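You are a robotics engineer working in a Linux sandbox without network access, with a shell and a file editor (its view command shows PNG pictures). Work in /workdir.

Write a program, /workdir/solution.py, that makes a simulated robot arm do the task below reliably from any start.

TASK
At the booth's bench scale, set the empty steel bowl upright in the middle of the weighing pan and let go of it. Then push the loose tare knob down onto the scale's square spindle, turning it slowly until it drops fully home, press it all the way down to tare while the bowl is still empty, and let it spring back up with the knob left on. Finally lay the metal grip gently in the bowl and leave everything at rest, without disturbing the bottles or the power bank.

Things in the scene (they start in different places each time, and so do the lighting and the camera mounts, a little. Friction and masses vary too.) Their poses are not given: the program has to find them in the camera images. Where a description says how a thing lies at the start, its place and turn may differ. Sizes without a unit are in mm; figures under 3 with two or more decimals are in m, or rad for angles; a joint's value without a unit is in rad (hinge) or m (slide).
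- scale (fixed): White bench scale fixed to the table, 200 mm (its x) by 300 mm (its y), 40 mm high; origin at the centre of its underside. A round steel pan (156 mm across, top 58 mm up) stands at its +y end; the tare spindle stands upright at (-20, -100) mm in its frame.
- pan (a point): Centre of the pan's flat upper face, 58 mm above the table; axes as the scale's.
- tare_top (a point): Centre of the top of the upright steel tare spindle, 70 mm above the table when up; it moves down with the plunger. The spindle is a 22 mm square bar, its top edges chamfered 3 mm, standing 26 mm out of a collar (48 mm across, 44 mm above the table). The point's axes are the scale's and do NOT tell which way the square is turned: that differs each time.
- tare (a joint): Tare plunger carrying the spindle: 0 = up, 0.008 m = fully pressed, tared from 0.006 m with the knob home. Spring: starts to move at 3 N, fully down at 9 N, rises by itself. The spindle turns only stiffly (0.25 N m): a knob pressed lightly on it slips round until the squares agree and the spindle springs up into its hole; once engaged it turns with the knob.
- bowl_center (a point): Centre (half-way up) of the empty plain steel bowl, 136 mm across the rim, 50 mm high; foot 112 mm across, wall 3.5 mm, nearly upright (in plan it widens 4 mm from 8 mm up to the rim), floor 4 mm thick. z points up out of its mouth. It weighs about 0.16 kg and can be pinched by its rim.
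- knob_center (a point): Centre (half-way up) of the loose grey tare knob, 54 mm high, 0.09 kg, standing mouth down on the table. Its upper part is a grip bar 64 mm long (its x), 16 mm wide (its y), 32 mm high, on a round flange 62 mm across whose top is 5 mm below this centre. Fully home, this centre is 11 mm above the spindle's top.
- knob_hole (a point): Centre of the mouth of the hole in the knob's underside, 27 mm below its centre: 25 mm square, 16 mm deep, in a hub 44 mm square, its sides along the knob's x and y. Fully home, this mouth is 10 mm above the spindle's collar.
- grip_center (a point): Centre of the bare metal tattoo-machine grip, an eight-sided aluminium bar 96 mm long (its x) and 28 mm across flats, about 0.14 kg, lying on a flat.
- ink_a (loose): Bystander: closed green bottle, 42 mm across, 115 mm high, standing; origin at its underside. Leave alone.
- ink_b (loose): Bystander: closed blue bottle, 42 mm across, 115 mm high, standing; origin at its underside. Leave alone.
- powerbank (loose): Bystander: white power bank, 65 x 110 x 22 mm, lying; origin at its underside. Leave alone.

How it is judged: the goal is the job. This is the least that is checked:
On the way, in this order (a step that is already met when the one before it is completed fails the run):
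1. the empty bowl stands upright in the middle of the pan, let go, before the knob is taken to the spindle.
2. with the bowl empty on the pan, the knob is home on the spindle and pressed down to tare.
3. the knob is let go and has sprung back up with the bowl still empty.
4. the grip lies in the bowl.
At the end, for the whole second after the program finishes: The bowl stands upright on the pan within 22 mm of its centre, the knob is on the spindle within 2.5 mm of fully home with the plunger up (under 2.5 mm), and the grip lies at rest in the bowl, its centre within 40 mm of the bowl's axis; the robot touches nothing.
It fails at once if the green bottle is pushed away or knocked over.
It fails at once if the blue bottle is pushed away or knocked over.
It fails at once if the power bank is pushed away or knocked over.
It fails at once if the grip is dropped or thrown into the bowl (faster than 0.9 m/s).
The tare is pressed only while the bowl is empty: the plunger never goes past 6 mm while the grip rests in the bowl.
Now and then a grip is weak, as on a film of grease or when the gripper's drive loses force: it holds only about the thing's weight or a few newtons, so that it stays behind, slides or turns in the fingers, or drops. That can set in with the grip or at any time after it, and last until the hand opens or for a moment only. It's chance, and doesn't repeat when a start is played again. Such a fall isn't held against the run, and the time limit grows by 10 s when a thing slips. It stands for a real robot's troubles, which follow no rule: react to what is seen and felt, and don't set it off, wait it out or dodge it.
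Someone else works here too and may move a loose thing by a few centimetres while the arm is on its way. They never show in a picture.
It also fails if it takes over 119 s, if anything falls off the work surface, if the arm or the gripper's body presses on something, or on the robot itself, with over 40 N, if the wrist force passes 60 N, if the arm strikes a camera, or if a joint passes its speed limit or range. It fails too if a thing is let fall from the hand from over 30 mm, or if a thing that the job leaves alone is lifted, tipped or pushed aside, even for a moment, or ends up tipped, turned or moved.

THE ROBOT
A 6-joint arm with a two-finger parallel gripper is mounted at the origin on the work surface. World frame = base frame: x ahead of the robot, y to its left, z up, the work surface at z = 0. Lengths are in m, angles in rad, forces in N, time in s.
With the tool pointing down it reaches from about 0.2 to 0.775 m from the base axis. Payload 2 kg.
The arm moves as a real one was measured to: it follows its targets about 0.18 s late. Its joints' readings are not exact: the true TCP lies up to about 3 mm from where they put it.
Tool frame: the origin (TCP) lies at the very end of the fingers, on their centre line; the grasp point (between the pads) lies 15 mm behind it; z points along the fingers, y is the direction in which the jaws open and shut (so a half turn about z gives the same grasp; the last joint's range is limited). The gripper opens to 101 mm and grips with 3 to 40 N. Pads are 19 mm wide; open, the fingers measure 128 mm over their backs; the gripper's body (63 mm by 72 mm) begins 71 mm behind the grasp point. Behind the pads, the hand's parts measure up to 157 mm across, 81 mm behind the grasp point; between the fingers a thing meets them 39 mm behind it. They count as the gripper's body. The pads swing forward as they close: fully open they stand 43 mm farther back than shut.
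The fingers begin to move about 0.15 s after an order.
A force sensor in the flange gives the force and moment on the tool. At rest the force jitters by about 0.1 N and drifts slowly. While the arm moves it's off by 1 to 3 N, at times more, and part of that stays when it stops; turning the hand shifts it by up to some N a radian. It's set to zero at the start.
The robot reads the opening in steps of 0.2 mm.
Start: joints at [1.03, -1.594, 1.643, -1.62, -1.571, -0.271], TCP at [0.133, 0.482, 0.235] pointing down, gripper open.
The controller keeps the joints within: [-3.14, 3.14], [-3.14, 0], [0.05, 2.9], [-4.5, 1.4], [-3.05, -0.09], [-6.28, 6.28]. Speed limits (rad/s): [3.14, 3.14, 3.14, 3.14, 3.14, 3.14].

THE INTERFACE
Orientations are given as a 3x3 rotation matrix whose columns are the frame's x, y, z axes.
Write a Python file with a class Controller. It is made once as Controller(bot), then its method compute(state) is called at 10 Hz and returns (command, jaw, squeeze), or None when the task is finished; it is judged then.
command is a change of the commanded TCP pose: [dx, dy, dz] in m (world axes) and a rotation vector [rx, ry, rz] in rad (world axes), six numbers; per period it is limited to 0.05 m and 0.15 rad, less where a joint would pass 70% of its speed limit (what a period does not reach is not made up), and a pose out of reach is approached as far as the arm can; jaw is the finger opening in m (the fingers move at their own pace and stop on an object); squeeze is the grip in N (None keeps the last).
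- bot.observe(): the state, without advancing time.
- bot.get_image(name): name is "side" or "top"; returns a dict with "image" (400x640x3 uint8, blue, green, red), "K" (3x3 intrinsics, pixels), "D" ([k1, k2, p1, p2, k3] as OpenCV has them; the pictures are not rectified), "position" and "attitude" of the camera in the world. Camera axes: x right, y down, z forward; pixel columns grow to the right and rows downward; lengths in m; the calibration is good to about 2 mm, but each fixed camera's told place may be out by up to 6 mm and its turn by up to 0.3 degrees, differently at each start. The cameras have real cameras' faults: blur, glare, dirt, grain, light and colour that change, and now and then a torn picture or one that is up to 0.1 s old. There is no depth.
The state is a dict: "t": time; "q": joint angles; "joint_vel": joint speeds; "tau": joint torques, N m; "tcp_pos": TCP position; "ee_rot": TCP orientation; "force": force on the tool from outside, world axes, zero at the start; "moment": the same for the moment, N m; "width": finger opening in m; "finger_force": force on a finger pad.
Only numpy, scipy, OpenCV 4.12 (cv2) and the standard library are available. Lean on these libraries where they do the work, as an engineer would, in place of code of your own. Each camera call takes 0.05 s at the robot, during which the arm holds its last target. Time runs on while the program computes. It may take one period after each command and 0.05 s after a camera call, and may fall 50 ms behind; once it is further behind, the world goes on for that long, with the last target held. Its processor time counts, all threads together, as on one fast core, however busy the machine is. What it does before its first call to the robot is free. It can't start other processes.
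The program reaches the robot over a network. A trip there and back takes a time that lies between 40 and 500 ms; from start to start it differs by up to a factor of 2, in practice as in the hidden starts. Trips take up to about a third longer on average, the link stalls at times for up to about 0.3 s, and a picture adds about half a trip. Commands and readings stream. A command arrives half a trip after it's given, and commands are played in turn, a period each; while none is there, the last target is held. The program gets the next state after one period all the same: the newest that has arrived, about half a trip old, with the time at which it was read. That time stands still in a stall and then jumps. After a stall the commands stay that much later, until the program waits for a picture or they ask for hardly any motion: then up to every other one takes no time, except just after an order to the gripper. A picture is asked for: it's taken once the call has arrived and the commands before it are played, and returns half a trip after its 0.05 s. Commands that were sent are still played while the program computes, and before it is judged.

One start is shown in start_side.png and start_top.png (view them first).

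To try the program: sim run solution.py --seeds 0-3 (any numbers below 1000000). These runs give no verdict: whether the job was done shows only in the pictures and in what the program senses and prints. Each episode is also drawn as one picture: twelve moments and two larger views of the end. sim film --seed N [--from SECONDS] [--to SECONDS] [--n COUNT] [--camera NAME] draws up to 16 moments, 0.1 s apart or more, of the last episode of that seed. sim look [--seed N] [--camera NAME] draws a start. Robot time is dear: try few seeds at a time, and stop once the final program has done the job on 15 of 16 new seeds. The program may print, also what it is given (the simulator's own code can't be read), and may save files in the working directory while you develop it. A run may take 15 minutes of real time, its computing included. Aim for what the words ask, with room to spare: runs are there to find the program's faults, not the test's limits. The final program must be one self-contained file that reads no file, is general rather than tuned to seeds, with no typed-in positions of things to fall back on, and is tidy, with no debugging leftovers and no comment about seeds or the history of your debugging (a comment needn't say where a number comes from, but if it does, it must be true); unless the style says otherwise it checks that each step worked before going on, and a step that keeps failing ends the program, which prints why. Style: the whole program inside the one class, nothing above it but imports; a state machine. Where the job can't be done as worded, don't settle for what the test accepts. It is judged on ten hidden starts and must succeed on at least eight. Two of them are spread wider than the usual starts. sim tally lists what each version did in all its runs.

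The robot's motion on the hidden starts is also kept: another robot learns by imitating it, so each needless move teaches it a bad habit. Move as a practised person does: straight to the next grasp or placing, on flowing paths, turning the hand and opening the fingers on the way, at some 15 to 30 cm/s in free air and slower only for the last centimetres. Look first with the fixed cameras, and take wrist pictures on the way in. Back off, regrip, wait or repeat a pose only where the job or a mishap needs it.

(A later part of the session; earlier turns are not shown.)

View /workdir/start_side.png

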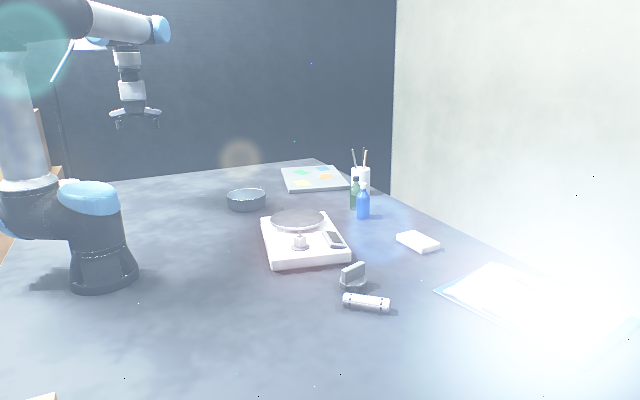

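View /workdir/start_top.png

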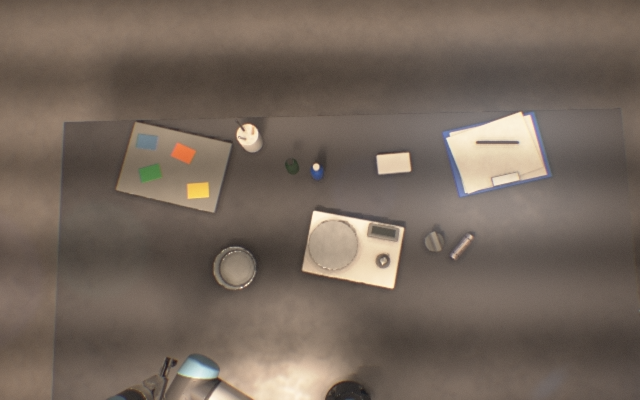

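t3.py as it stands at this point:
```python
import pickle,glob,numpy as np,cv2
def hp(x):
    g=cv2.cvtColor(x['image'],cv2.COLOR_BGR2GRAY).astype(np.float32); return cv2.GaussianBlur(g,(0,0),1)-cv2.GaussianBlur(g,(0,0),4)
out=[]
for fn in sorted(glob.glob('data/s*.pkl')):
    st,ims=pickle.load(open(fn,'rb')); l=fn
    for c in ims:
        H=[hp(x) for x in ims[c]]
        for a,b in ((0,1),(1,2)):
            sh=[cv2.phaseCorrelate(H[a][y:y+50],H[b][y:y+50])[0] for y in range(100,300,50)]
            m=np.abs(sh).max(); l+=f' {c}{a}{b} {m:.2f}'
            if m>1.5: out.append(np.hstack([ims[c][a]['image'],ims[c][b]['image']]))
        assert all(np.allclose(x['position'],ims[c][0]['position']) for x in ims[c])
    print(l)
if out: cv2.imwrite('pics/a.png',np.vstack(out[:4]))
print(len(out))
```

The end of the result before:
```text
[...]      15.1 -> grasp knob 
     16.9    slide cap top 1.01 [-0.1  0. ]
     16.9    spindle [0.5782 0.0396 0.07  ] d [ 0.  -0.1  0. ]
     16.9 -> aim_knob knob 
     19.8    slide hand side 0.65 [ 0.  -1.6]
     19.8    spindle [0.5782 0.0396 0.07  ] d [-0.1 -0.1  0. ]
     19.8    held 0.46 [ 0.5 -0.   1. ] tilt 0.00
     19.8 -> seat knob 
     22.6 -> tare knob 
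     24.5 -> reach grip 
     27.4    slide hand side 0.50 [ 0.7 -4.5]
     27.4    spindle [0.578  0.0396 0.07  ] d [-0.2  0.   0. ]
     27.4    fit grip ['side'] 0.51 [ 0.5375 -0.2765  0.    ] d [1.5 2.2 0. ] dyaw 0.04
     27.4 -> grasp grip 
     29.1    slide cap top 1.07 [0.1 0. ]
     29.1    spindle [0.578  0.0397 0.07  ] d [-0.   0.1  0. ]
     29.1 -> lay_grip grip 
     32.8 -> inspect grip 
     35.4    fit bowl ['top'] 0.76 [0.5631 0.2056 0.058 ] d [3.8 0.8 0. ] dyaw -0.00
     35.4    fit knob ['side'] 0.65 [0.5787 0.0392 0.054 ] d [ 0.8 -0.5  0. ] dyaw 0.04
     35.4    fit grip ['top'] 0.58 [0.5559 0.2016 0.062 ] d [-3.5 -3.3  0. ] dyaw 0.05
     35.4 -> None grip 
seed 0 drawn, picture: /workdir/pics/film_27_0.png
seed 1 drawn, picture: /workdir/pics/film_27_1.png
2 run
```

```bash
cd /workdir; cat > show.py <<'E'
import pickle,sys,numpy as np,cv2
exec(open('solution.py').read())
class Bot:
    def observe(s): return s.st
    def get_image(s,c): return s.im
log,pics,ev=pickle.load(open(sys.argv[1],'rb')); b=Bot(); b.st=log[0]['st']; C=Controller(b); T=[]
sel=[int(x) for x in sys.argv[2].split(',')] if len(sys.argv)>2 else range(min(len(pics),16))
for i in sel:
    p=pics[i]; b.im=p['shot']; b.st=p['now']; cam=p['cam']; C._look(cam); nx=pics[min(i+1,len(pics)-1)]; C.fix=nx['fix']
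    th=p['thing']; P=nx['poses'] if th in nx['poses'] else pics[i+2]['poses']
    pose=P[th] if p['in_hand'] is None else C._hand()@p['in_hand']
    c=C._project(cam,pose[:3,3]+[0,0,.03])[0].round(); f=4
    a=cv2.resize(cv2.getRectSubPix(b.im['image'],(121,101),tuple(c)),None,fx=f,fy=f,interpolation=cv2.INTER_CUBIC)
    a=(255*(a/255.)**(np.log(.45)/np.log(a.mean()/255))).astype(np.uint8)
    for u in C._project(cam,C._edges(th,pose,C._camera(cam)[0])[0])[::2]: cv2.circle(a,tuple(np.round((u-c+[60.5,50.5])*f-.5).astype(int)),1,(0,0,255),-1)
    cv2.putText(a,f"{i} {p['now']['t']:.1f} {p['state']} {th}",(5,20),0,.6,(0,0,255),2); T.append(a)
T+=[T[0]*0]*(-len(T)%4)
cv2.imwrite('pics/a.png',np.vstack([np.hstack(T[i:i+4]) for i in range(0,len(T),4)]))
E
cat > tr.py <<'E'
import pickle,sys,numpy as np
np.set_printoptions(precision=2,suppress=True,linewidth=200)
log,pics,ev=pickle.load(open(sys.argv[1],'rb'))
for l in log:
    st=l['st']
    if (l['state'] in sys.argv[2].split(',')) if len(sys.argv)==3 else float(sys.argv[2])<=st['t']<=float(sys.argv[3]):
        T=l['target']; s=''
        if l['in_hand'] is not None and l['thing']=='knob':
            H=np.eye(4);H[:3,:3]=st['ee_rot'];H[:3,3]=st['tcp_pos']; k=H@l['in_hand']; kc=T@l['in_hand']
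            s=f"knob {((k[:3,3]-l['spindle'])*1e3).round(1)} cmdz {(kc[2,3]-.07)*1e3:.1f}"
        else: s=f"tcp {(st['tcp_pos']*1e3).round(1)} cmdz {T[2,3]*1e3:.1f}"
        print(f"{l['state']:8s} {st['t']:6.2f} {s} yaw {np.arctan2(T[1,0],T[0,0]):.2f} w {st['width']*1e3:4.1f} ff {st['finger_force']:4.1f} F {st['force'].round(1)} M {st['moment']}")
E
python3 show.py data/r218753_567_046.pkl 0,2,3,4; cp pics/a.png pics/b.png; python3 show.py data/r218770_574_141.pkl; python3 tr.py data/r218770_574_141.pkl set_bowl,seat,tare,lay_grip
```

View /workdir/pics/a.png

View /workdir/pics/b.png

```text
set_bowl   4.92 tcp [415.7 403.8  25.9] cmdz 27.5 yaw 1.30 w 45.1 ff  0.0 F [0.1 0.3 0.3] M [0.05 0.11 0.  ]
set_bowl   5.53 tcp [416.  403.9  24.2] cmdz 37.9 yaw 1.30 w  4.2 ff 13.3 F [0.6 0.4 2.7] M [ 0.03 -0.26  0.02]
set_bowl   5.62 tcp [416.  403.9  24.2] cmdz 55.3 yaw 1.30 w  4.2 ff 13.3 F [0.5 0.4 2.4] M [ 0.05 -0.26  0.03]
set_bowl   5.71 tcp [416.  403.9  24.2] cmdz 79.1 yaw 1.30 w  4.2 ff 13.3 F [0.4 0.4 2.4] M [ 0.06 -0.25  0.02]
set_bowl   5.84 tcp [416.  403.9  24.5] cmdz 97.9 yaw 1.30 w  4.2 ff 13.0 F [0.9 0.3 1.6] M [ 0.07 -0.3   0.03]
set_bowl   5.93 tcp [415.8 403.8  26.4] cmdz 108.7 yaw 1.30 w  4.0 ff 12.8 F [ 0.2  0.7 -0.5] M [ 0.03 -0.07  0.01]
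set_bowl   5.98 tcp [415.6 403.7  28.9] cmdz 112.0 yaw 1.30 w  4.0 ff 13.0 F [-1.6 -0.2 -2.5] M [0.08 0.3  0.01]
set_bowl   6.12 tcp [415.6 403.7  42.9] cmdz 112.0 yaw 1.30 w  4.0 ff 13.3 F [-0.2  1.  -2.9] M [0.09 0.29 0.01]
set_bowl   6.23 tcp [416.5 402.6  64. ] cmdz 112.0 yaw 1.30 w  4.0 ff 13.2 F [-0.5  2.2 -1.8] M [0.15 0.3  0.01]
set_bowl   6.33 tcp [418.6 398.5  81.5] cmdz 112.0 yaw 1.30 w  4.0 ff 13.2 F [-0.8  1.3 -1.8] M [0.2  0.29 0.04]
set_bowl   6.44 tcp [423.5 387.5  98.4] cmdz 111.9 yaw 1.30 w  4.0 ff 13.2 F [ 0.3  1.8 -0.7] M [0.2  0.29 0.01]
set_bowl   6.51 tcp [427.5 378.5 104.2] cmdz 110.4 yaw 1.30 w  4.0 ff 13.2 F [ 0.2  0.9 -1. ] M [0.19 0.3  0.01]
set_bowl   6.62 tcp [437.4 356.2 109.6] cmdz 107.0 yaw 1.30 w  4.0 ff 13.2 F [ 0.4  1.1 -1. ] M [0.16 0.28 0.01]
set_bowl   6.72 tcp [447.5 333.4 111.1] cmdz 101.9 yaw 1.30 w  4.0 ff 13.2 F [-0.2 -0.5 -0.9] M [0.09 0.25 0.  ]
set_bowl   6.83 tcp [459.1 307.5 111.6] cmdz 96.0 yaw 1.30 w  4.0 ff 13.2 F [-0.5  1.2 -3.3] M [0.05 0.24 0.01]
set_bowl   6.93 tcp [469.2 284.3 111.7] cmdz 90.6 yaw 1.30 w  4.0 ff 13.3 F [-0.8  0.6 -1.3] M [-0.   0.2 -0. ]
set_bowl   7.03 tcp [477.3 265.8 111.3] cmdz 86.4 yaw 1.30 w  4.0 ff 13.3 F [-0.1 -0.1 -1.1] M [-0.04  0.21 -0.  ]
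set_bowl   7.13 tcp [484.9 248.3 109.4] cmdz 83.5 yaw 1.30 w  4.0 ff 13.3 F [-0.5  0.9 -0.2] M [-0.02  0.19  0.01]
set_bowl   7.23 tcp [490.  236.4 106.1] cmdz 82.0 yaw 1.30 w  4.0 ff 13.3 F [ 0.3 -0.4 -1.8] M [-0.04  0.2  -0.  ]
set_bowl   7.33 tcp [493.2 228.8 101.8] cmdz 82.0 yaw 1.30 w  4.0 ff 13.2 F [-0.3 -0.3 -0.8] M [-0.01  0.2   0.01]
set_bowl   7.44 tcp [495.5 223.3  95.7] cmdz 82.0 yaw 1.30 w  4.0 ff 13.2 F [-0.7  0.6 -1.2] M [0.02 0.24 0.02]
set_bowl   7.54 tcp [496.3 221.2  90.7] cmdz 82.0 yaw 1.30 w  4.0 ff 13.2 F [-0.6  0.4 -1.3] M [0.06 0.24 0.02]
seat      19.24 knob [-19.3 -36.9  25.6] cmdz 10.0 yaw 0.03 w 15.3 ff 25.9 F [-2.3  0.3 -0.4] M [ 0.09 -0.04 -0.01]
seat      19.89 knob [ 0.4  0.  14. ] cmdz 6.0 yaw 0.03 w 15.3 ff 25.9 F [-4.  -0.  -1.2] M [-0.01 -0.01 -0.02]
seat      20.00 knob [ 0.5  0.1 13.9] cmdz 2.0 yaw 0.03 w 15.3 ff 25.9 F [-4. -0. -1.] M [-0.01  0.01 -0.03]
seat      20.10 knob [ 0.5  0.1 13.9] cmdz -2.0 yaw -0.01 w 15.3 ff 25.9 F [-4.  -0.3 -1.2] M [ 0.01  0.02 -0.02]
seat      20.17 knob [ 0.5  0.1 13.9] cmdz -3.8 yaw -0.06 w 15.3 ff 25.9 F [-4.1 -0.2 -0.8] M [-0.02 -0.01 -0.01]
seat      20.29 knob [ 0.3 -0.  11.7] cmdz -4.5 yaw -0.10 w 15.3 ff 25.9 F [-3.7  0.1 -1.1] M [-0.   -0.   -0.03]
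seat      20.40 knob [0.1 0.  8.3] cmdz -4.8 yaw -0.15 w 15.3 ff 25.9 F [-3.6  0.2 -1.1] M [-0.01  0.01 -0.01]
seat      20.49 knob [0.  0.  5.1] cmdz -4.9 yaw -0.19 w 15.3 ff 25.9 F [-3.2  0.  -0.8] M [-0.    0.01 -0.01]
seat      20.60 knob [-0.1  0.   1.1] cmdz -5.0 yaw -0.24 w 15.3 ff 25.9 F [-4.1 -0.3 -0.6] M [-0.02 -0.01 -0.01]
seat      20.71 knob [-0.1  0.  -2. ] cmdz -6.8 yaw -0.28 w 15.3 ff 25.9 F [-3.7  0.2 -0.1] M [-0.   -0.01 -0.01]
seat      20.77 knob [-0.1  0.  -3.2] cmdz -8.2 yaw -0.28 w 15.3 ff 25.9 F [-4.   0.5 -0.5] M [ 0.   -0.01 -0.02]
seat      20.91 knob [-0.1  0.  -4.4] cmdz -9.5 yaw -0.28 w 15.3 ff 25.9 F [-4.4  0.1 -1.2] M [ 0.    0.01 -0.04]
seat      21.00 knob [-0.1  0.1 -4.8] cmdz -10.3 yaw -0.28 w 15.3 ff 25.9 F [-3.6  1.8 -0.4] M [ 0.25 -0.   -0.  ]
seat      21.10 knob [-0.1  0.3 -5. ] cmdz -10.7 yaw -0.28 w 15.3 ff 25.9 F [-3.7  2.3 -0.3] M [ 0.73 -0.   -0.01]
seat      21.20 knob [ 0.   0.5 -5.8] cmdz -11.4 yaw -0.28 w 15.3 ff 26.1 F [-3.3  4.3  0.3] M [ 1.12 -0.07  0.05]
seat      21.27 knob [ 0.1  0.5 -6.6] cmdz -12.1 yaw -0.27 w 15.3 ff 26.3 F [-4.2  4.8  1.9] M [1.14 0.06 0.15]
seat      21.40 knob [ 0.1  0.5 -8.2] cmdz -12.0 yaw -0.25 w 15.3 ff 26.5 F [-4.7  4.   3.3] M [1.11 0.13 0.18]
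seat      21.50 knob [ 0.1  0.6 -9.2] cmdz -11.7 yaw -0.24 w 15.3 ff 26.6 F [-5.3  3.5  4.3] M [0.84 0.2  0.21]
seat      21.57 knob [ 0.1  0.7 -9.7] cmdz -11.4 yaw -0.22 w 15.3 ff 26.7 F [-5.   2.3  4.6] M [0.42 0.26 0.22]
seat      21.66 knob [  0.1   0.9 -10.2] cmdz -11.3 yaw -0.21 w 15.3 ff 26.7 F [-5.2  1.1  4.9] M [-0.04  0.38  0.2 ]
seat      21.75 knob [  0.2   1.  -10.8] cmdz -11.3 yaw -0.19 w 15.3 ff 26.7 F [-5.4 -0.2  5.2] M [-0.43  0.49  0.16]
seat      21.90 knob [  0.1   1.2 -11.5] cmdz -11.8 yaw -0.18 w 15.3 ff 26.5 F [-5.7 -1.4  4.8] M [-0.88  0.47  0.14]
seat      21.99 knob [  0.1   1.2 -11.6] cmdz -13.1 yaw -0.16 w 15.3 ff 26.3 F [-5.4 -2.3  2.7] M [-1.06  0.34  0.09]
seat      22.10 knob [ -0.    1.3 -11.5] cmdz -15.1 yaw -0.16 w 15.3 ff 25.7 F [-3.1 -2.3 -1.3] M [-1.2  -0.27  0.06]
seat      22.19 knob [ -0.2   1.2 -11.4] cmdz -16.5 yaw -0.16 w 15.3 ff 25.7 F [-2.6 -1.8 -1.4] M [-1.   -0.49  0.04]
seat      22.30 knob [ -0.4   1.1 -11.3] cmdz -17.0 yaw -0.16 w 15.3 ff 25.8 F [-1.9 -0.5 -0.3] M [-0.42 -0.62  0.  ]
seat      22.38 knob [ -0.4   1.  -11.5] cmdz -17.3 yaw -0.16 w 15.3 ff 25.9 F [-2.5  0.2  0.1] M [-0.09 -0.49 -0.01]
seat      22.47 knob [ -0.5   0.7 -12. ] cmdz -17.7 yaw -0.16 w 15.3 ff 25.9 F [-3.2  0.5  0.1] M [-0.06 -0.26 -0.01]
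tare      22.61 knob [ -0.5   0.3 -13.8] cmdz -19.7 yaw -0.16 w 15.3 ff 25.9 F [-4.   1.3 -0. ] M [ 0.05 -0.   -0.01]
tare      22.68 knob [ -0.4   0.3 -14.9] cmdz -21.7 yaw -0.16 w 15.3 ff 25.9 F [-3.8  1.3 -0.1] M [ 0.09  0.   -0.  ]
tare      22.78 knob [ -0.    0.2 -16. ] cmdz -22.8 yaw -0.16 w 15.3 ff 26.3 F [-4.3  1.2  2.6] M [ 0.13  0.19 -0.02]
tare      22.89 knob [  0.3   0.2 -16.7] cmdz -23.6 yaw -0.16 w 15.3 ff 26.3 F [-4.   1.6  2.8] M [0.07 0.23 0.  ]
tare      22.99 knob [  0.5   0.3 -17.1] cmdz -24.1 yaw -0.16 w 15.3 ff 26.3 F [-4.5  1.   3.4] M [ 0.01  0.29 -0.01]
tare      23.09 knob [  0.6   0.3 -18.1] cmdz -24.5 yaw -0.16 w 15.3 ff 26.4 F [-5.7  1.5  4. ] M [-0.06  0.55  0.01]
tare      23.18 knob [  0.6   0.3 -19.6] cmdz -24.8 yaw -0.16 w 15.3 ff 26.6 F [-5.8  0.8  5. ] M [-0.08  0.69  0.  ]
tare      23.27 knob [  0.7   0.3 -20.9] cmdz -24.8 yaw -0.16 w 15.3 ff 26.8 F [-6.1  0.6  6.1] M [-0.07  0.81 -0.03]
tare      23.40 knob [  0.7   0.3 -22.3] cmdz -25.1 yaw -0.16 w 15.3 ff 26.9 F [-6.3  0.2  6.8] M [-0.06  0.93  0.01]
tare      23.50 knob [  0.7   0.3 -23.1] cmdz -25.2 yaw -0.16 w 15.3 ff 27.0 F [-6.9  0.8  7.5] M [-0.04  1.   -0.  ]
tare      23.57 knob [  0.7   0.3 -23.5] cmdz -25.2 yaw -0.16 w 15.3 ff 27.1 F [-6.5  0.8  7.8] M [-0.03  1.05  0.01]
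tare      23.69 knob [  0.9   0.3 -23.8] cmdz -23.8 yaw -0.16 w 15.3 ff 27.8 F [-8.1  1.1 12.6] M [0.03 1.63 0.  ]
tare      23.79 knob [  0.9   0.3 -23.8] cmdz -21.5 yaw -0.16 w 15.3 ff 28.1 F [-9.1  1.1 14.9] M [0.06 1.89 0.01]
tare      23.90 knob [  1.    0.3 -23.9] cmdz -18.9 yaw -0.16 w 15.3 ff 28.4 F [-9.7  0.9 17.2] M [0.08 2.18 0.01]
tare      24.00 knob [  1.    0.2 -23.9] cmdz -16.6 yaw -0.16 w 15.3 ff 28.6 F [-10.3   1.5  18.5] M [0.09 2.38 0.02]
tare      24.10 knob [  1.    0.2 -23.9] cmdz -15.3 yaw -0.16 w 15.3 ff 28.6 F [-10.5   0.8  18. ] M [0.09 2.37 0.02]
tare      24.20 tcp [578.6  39.9  72.3] cmdz 80.7 yaw -0.16 w 15.3 ff 27.2 F [-7.6  0.9  8.9] M [-0.03  1.39  0.01]
tare      24.30 tcp [578.5  39.9  73.4] cmdz 80.7 yaw -0.16 w 15.3 ff 27.0 F [-6.2  0.5  7. ] M [-0.06  0.96  0.01]
tare      24.39 tcp [578.5  39.9  75.2] cmdz 80.7 yaw -0.16 w 15.3 ff 26.7 F [-6.6  0.7  4.8] M [-0.05  0.83  0.01]
lay_grip  28.59 tcp [ 536.  -278.7    7.1] cmdz 8.5 yaw -1.05 w 48.0 ff  0.0 F [-4.6  3.1  0.3] M [ 0.01  0.02 -0.06]
lay_grip  29.25 tcp [ 536.2 -278.9    5.3] cmdz 18.7 yaw -1.05 w 28.2 ff 12.1 F [-4.9  4.   3.3] M [ 0.18  0.23 -0.05]
lay_grip  29.36 tcp [ 536.2 -278.9    5.3] cmdz 35.9 yaw -1.05 w 28.2 ff 12.1 F [-4.9  3.8  3. ] M [ 0.18  0.24 -0.06]
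lay_grip  29.45 tcp [ 536.2 -278.9    5.3] cmdz 59.9 yaw -1.05 w 28.2 ff 12.1 F [-4.9  4.1  3.2] M [ 0.17  0.23 -0.08]
lay_grip  29.55 tcp [ 536.1 -278.8    5.4] cmdz 86.6 yaw -1.05 w 28.2 ff 12.3 F [-4.2  3.6 -1.5] M [ 0.01  0.01 -0.04]
lay_grip  29.66 tcp [ 535.9 -278.6    7.7] cmdz 111.7 yaw -1.05 w 28.2 ff 12.3 F [-3.9  3.3 -2.2] M [ 0.01 -0.   -0.06]
lay_grip  29.75 tcp [ 535.8 -278.6   13.8] cmdz 128.5 yaw -1.05 w 28.2 ff 12.3 F [-4.8  3.1 -2. ] M [ 0.03 -0.   -0.08]
lay_grip  29.84 tcp [ 535.9 -278.7   25. ] cmdz 138.0 yaw -1.05 w 28.2 ff 12.3 F [-4.1  3.1 -2.1] M [ 0.01  0.01 -0.06]
lay_grip  29.92 tcp [ 536.  -278.8   38.3] cmdz 140.0 yaw -1.05 w 28.2 ff 12.3 F [-5.1  2.  -1.5] M [-0.01 -0.   -0.08]
lay_grip  30.05 tcp [ 536.4 -278.8   68.6] cmdz 140.0 yaw -1.05 w 28.2 ff 12.3 F [-5.4  3.1 -0.5] M [-0.04  0.01 -0.07]
lay_grip  30.16 tcp [ 536.7 -276.7   94.9] cmdz 140.0 yaw -1.05 w 28.2 ff 12.3 F [-5.5  2.5 -0.6] M [-0.11  0.01 -0.09]
lay_grip  30.24 tcp [ 537.  -271.2  112.1] cmdz 140.0 yaw -1.05 w 28.2 ff 12.3 F [-4.7  2.9  0. ] M [-0.15  0.01 -0.06]
lay_grip  30.35 tcp [ 537.7 -256.9  127.9] cmdz 140.0 yaw -1.05 w 28.2 ff 12.3 F [-3.4  1.8 -0. ] M [-0.16  0.01 -0.06]
lay_grip  30.43 tcp [ 538.4 -242.2  134.1] cmdz 140.0 yaw -1.05 w 28.2 ff 12.3 F [-2.9  2.3 -0.9] M [-0.09  0.02 -0.04]
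lay_grip  30.53 tcp [ 539.7 -216.7  138.1] cmdz 140.0 yaw -1.05 w 28.2 ff 12.3 F [-4.9  2.2 -1.1] M [-0.03  0.02 -0.07]
lay_grip  30.63 tcp [ 540.9 -192.1  139.4] cmdz 140.0 yaw -1.05 w 28.2 ff 12.3 F [-4.4  2.2 -0.4] M [-0.01  0.03 -0.07]
lay_grip  30.76 tcp [ 542.5 -159.6  139.8] cmdz 140.0 yaw -1.05 w 28.2 ff 12.3 F [-5.6  2.9 -1.7] M [ 0.01  0.01 -0.03]
lay_grip  30.85 tcp [ 543.7 -135.4  139.9] cmdz 140.0 yaw -1.05 w 28.2 ff 12.3 F [-5.8  2.3 -1. ] M [ 0.01  0.01 -0.07]
lay_grip  30.95 tcp [ 545.  -108.7  139.9] cmdz 140.0 yaw -1.05 w 28.2 ff 12.3 F [-4.1  2.1 -1.5] M [ 0.    0.02 -0.06]
lay_grip  31.05 tcp [546.3 -82.1 139.9] cmdz 140.0 yaw -1.05 w 28.2 ff 12.3 F [-5.1  3.8 -1.4] M [ 0.02  0.03 -0.07]
lay_grip  31.16 tcp [547.7 -53.2 139.9] cmdz 140.0 yaw -1.05 w 28.2 ff 12.3 F [-5.2  2.6 -2. ] M [ 0.01  0.01 -0.07]
lay_grip  31.25 tcp [548.9 -28.7 139.9] cmdz 140.0 yaw -1.05 w 28.2 ff 12.3 F [-4.4  3.5 -0.4] M [ 0.    0.01 -0.07]
lay_grip  31.35 tcp [550.1  -2.1 139.9] cmdz 140.0 yaw -1.05 w 28.2 ff 12.3 F [-4.5  3.1 -0.2] M [ 0.03  0.   -0.08]
lay_grip  31.44 tcp [551.3  22.4 139.9] cmdz 136.5 yaw -1.05 w 28.2 ff 12.3 F [-5.3  3.1  0.3] M [-0.    0.02 -0.08]
lay_grip  31.55 tcp [552.7  51.3 139.9] cmdz 125.5 yaw -1.05 w 28.2 ff 12.3 F [-5.   3.2 -0.6] M [ 0.    0.01 -0.08]
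lay_grip  31.65 tcp [554.   77.9 139.9] cmdz 110.7 yaw -1.05 w 28.2 ff 12.3 F [-4.7  2.8 -1.3] M [ 0.    0.02 -0.07]
lay_grip  31.75 tcp [555.3 104.6 140. ] cmdz 98.2 yaw -1.05 w 28.2 ff 12.3 F [-5.   2.4 -1.1] M [ 0.02  0.01 -0.06]
lay_grip  31.85 tcp [556.6 131.2 139.9] cmdz 88.5 yaw -1.05 w 28.2 ff 12.3 F [-5.6  3.2  0.1] M [ 0.03  0.03 -0.07]
lay_grip  31.90 tcp [557.3 144.2 139.3] cmdz 81.1 yaw -1.05 w 28.2 ff 12.3 F [-4.4  2.7 -1.3] M [ 0.04 -0.   -0.06]
lay_grip  32.06 tcp [558.8 179.1 130.9] cmdz 75.5 yaw -1.05 w 28.2 ff 12.3 F [-4.7  3.8 -0.3] M [ 0.16  0.02 -0.08]
lay_grip  32.14 tcp [559.2 190.9 121.6] cmdz 71.3 yaw -1.05 w 28.2 ff 12.3 F [-4.6  3.9 -1.6] M [ 0.17  0.02 -0.07]
lay_grip  32.24 tcp [559.3 199.  109.4] cmdz 68.5 yaw -1.05 w 28.2 ff 12.3 F [-4.8  2.8 -0.8] M [ 0.11  0.01 -0.05]
lay_grip  32.36 tcp [559.4 203.   97.2] cmdz 67.0 yaw -1.05 w 28.2 ff 12.3 F [-5.7  3.8 -0.2] M [ 0.05  0.01 -0.08]
lay_grip  32.45 tcp [559.4 204.1  89.1] cmdz 67.0 yaw -1.05 w 28.2 ff 12.3 F [-5.1  3.7 -0.7] M [ 0.01  0.02 -0.06]
lay_grip  32.55 tcp [559.4 204.5  81.8] cmdz 67.0 yaw -1.05 w 28.2 ff 12.3 F [-5.1  2.9 -1.1] M [-0.01  0.01 -0.05]
lay_grip  32.62 tcp [559.3 204.6  77.4] cmdz 67.0 yaw -1.05 w 28.2 ff 12.3 F [-4.9  3.1 -0.7] M [ 0.01  0.   -0.07]
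```

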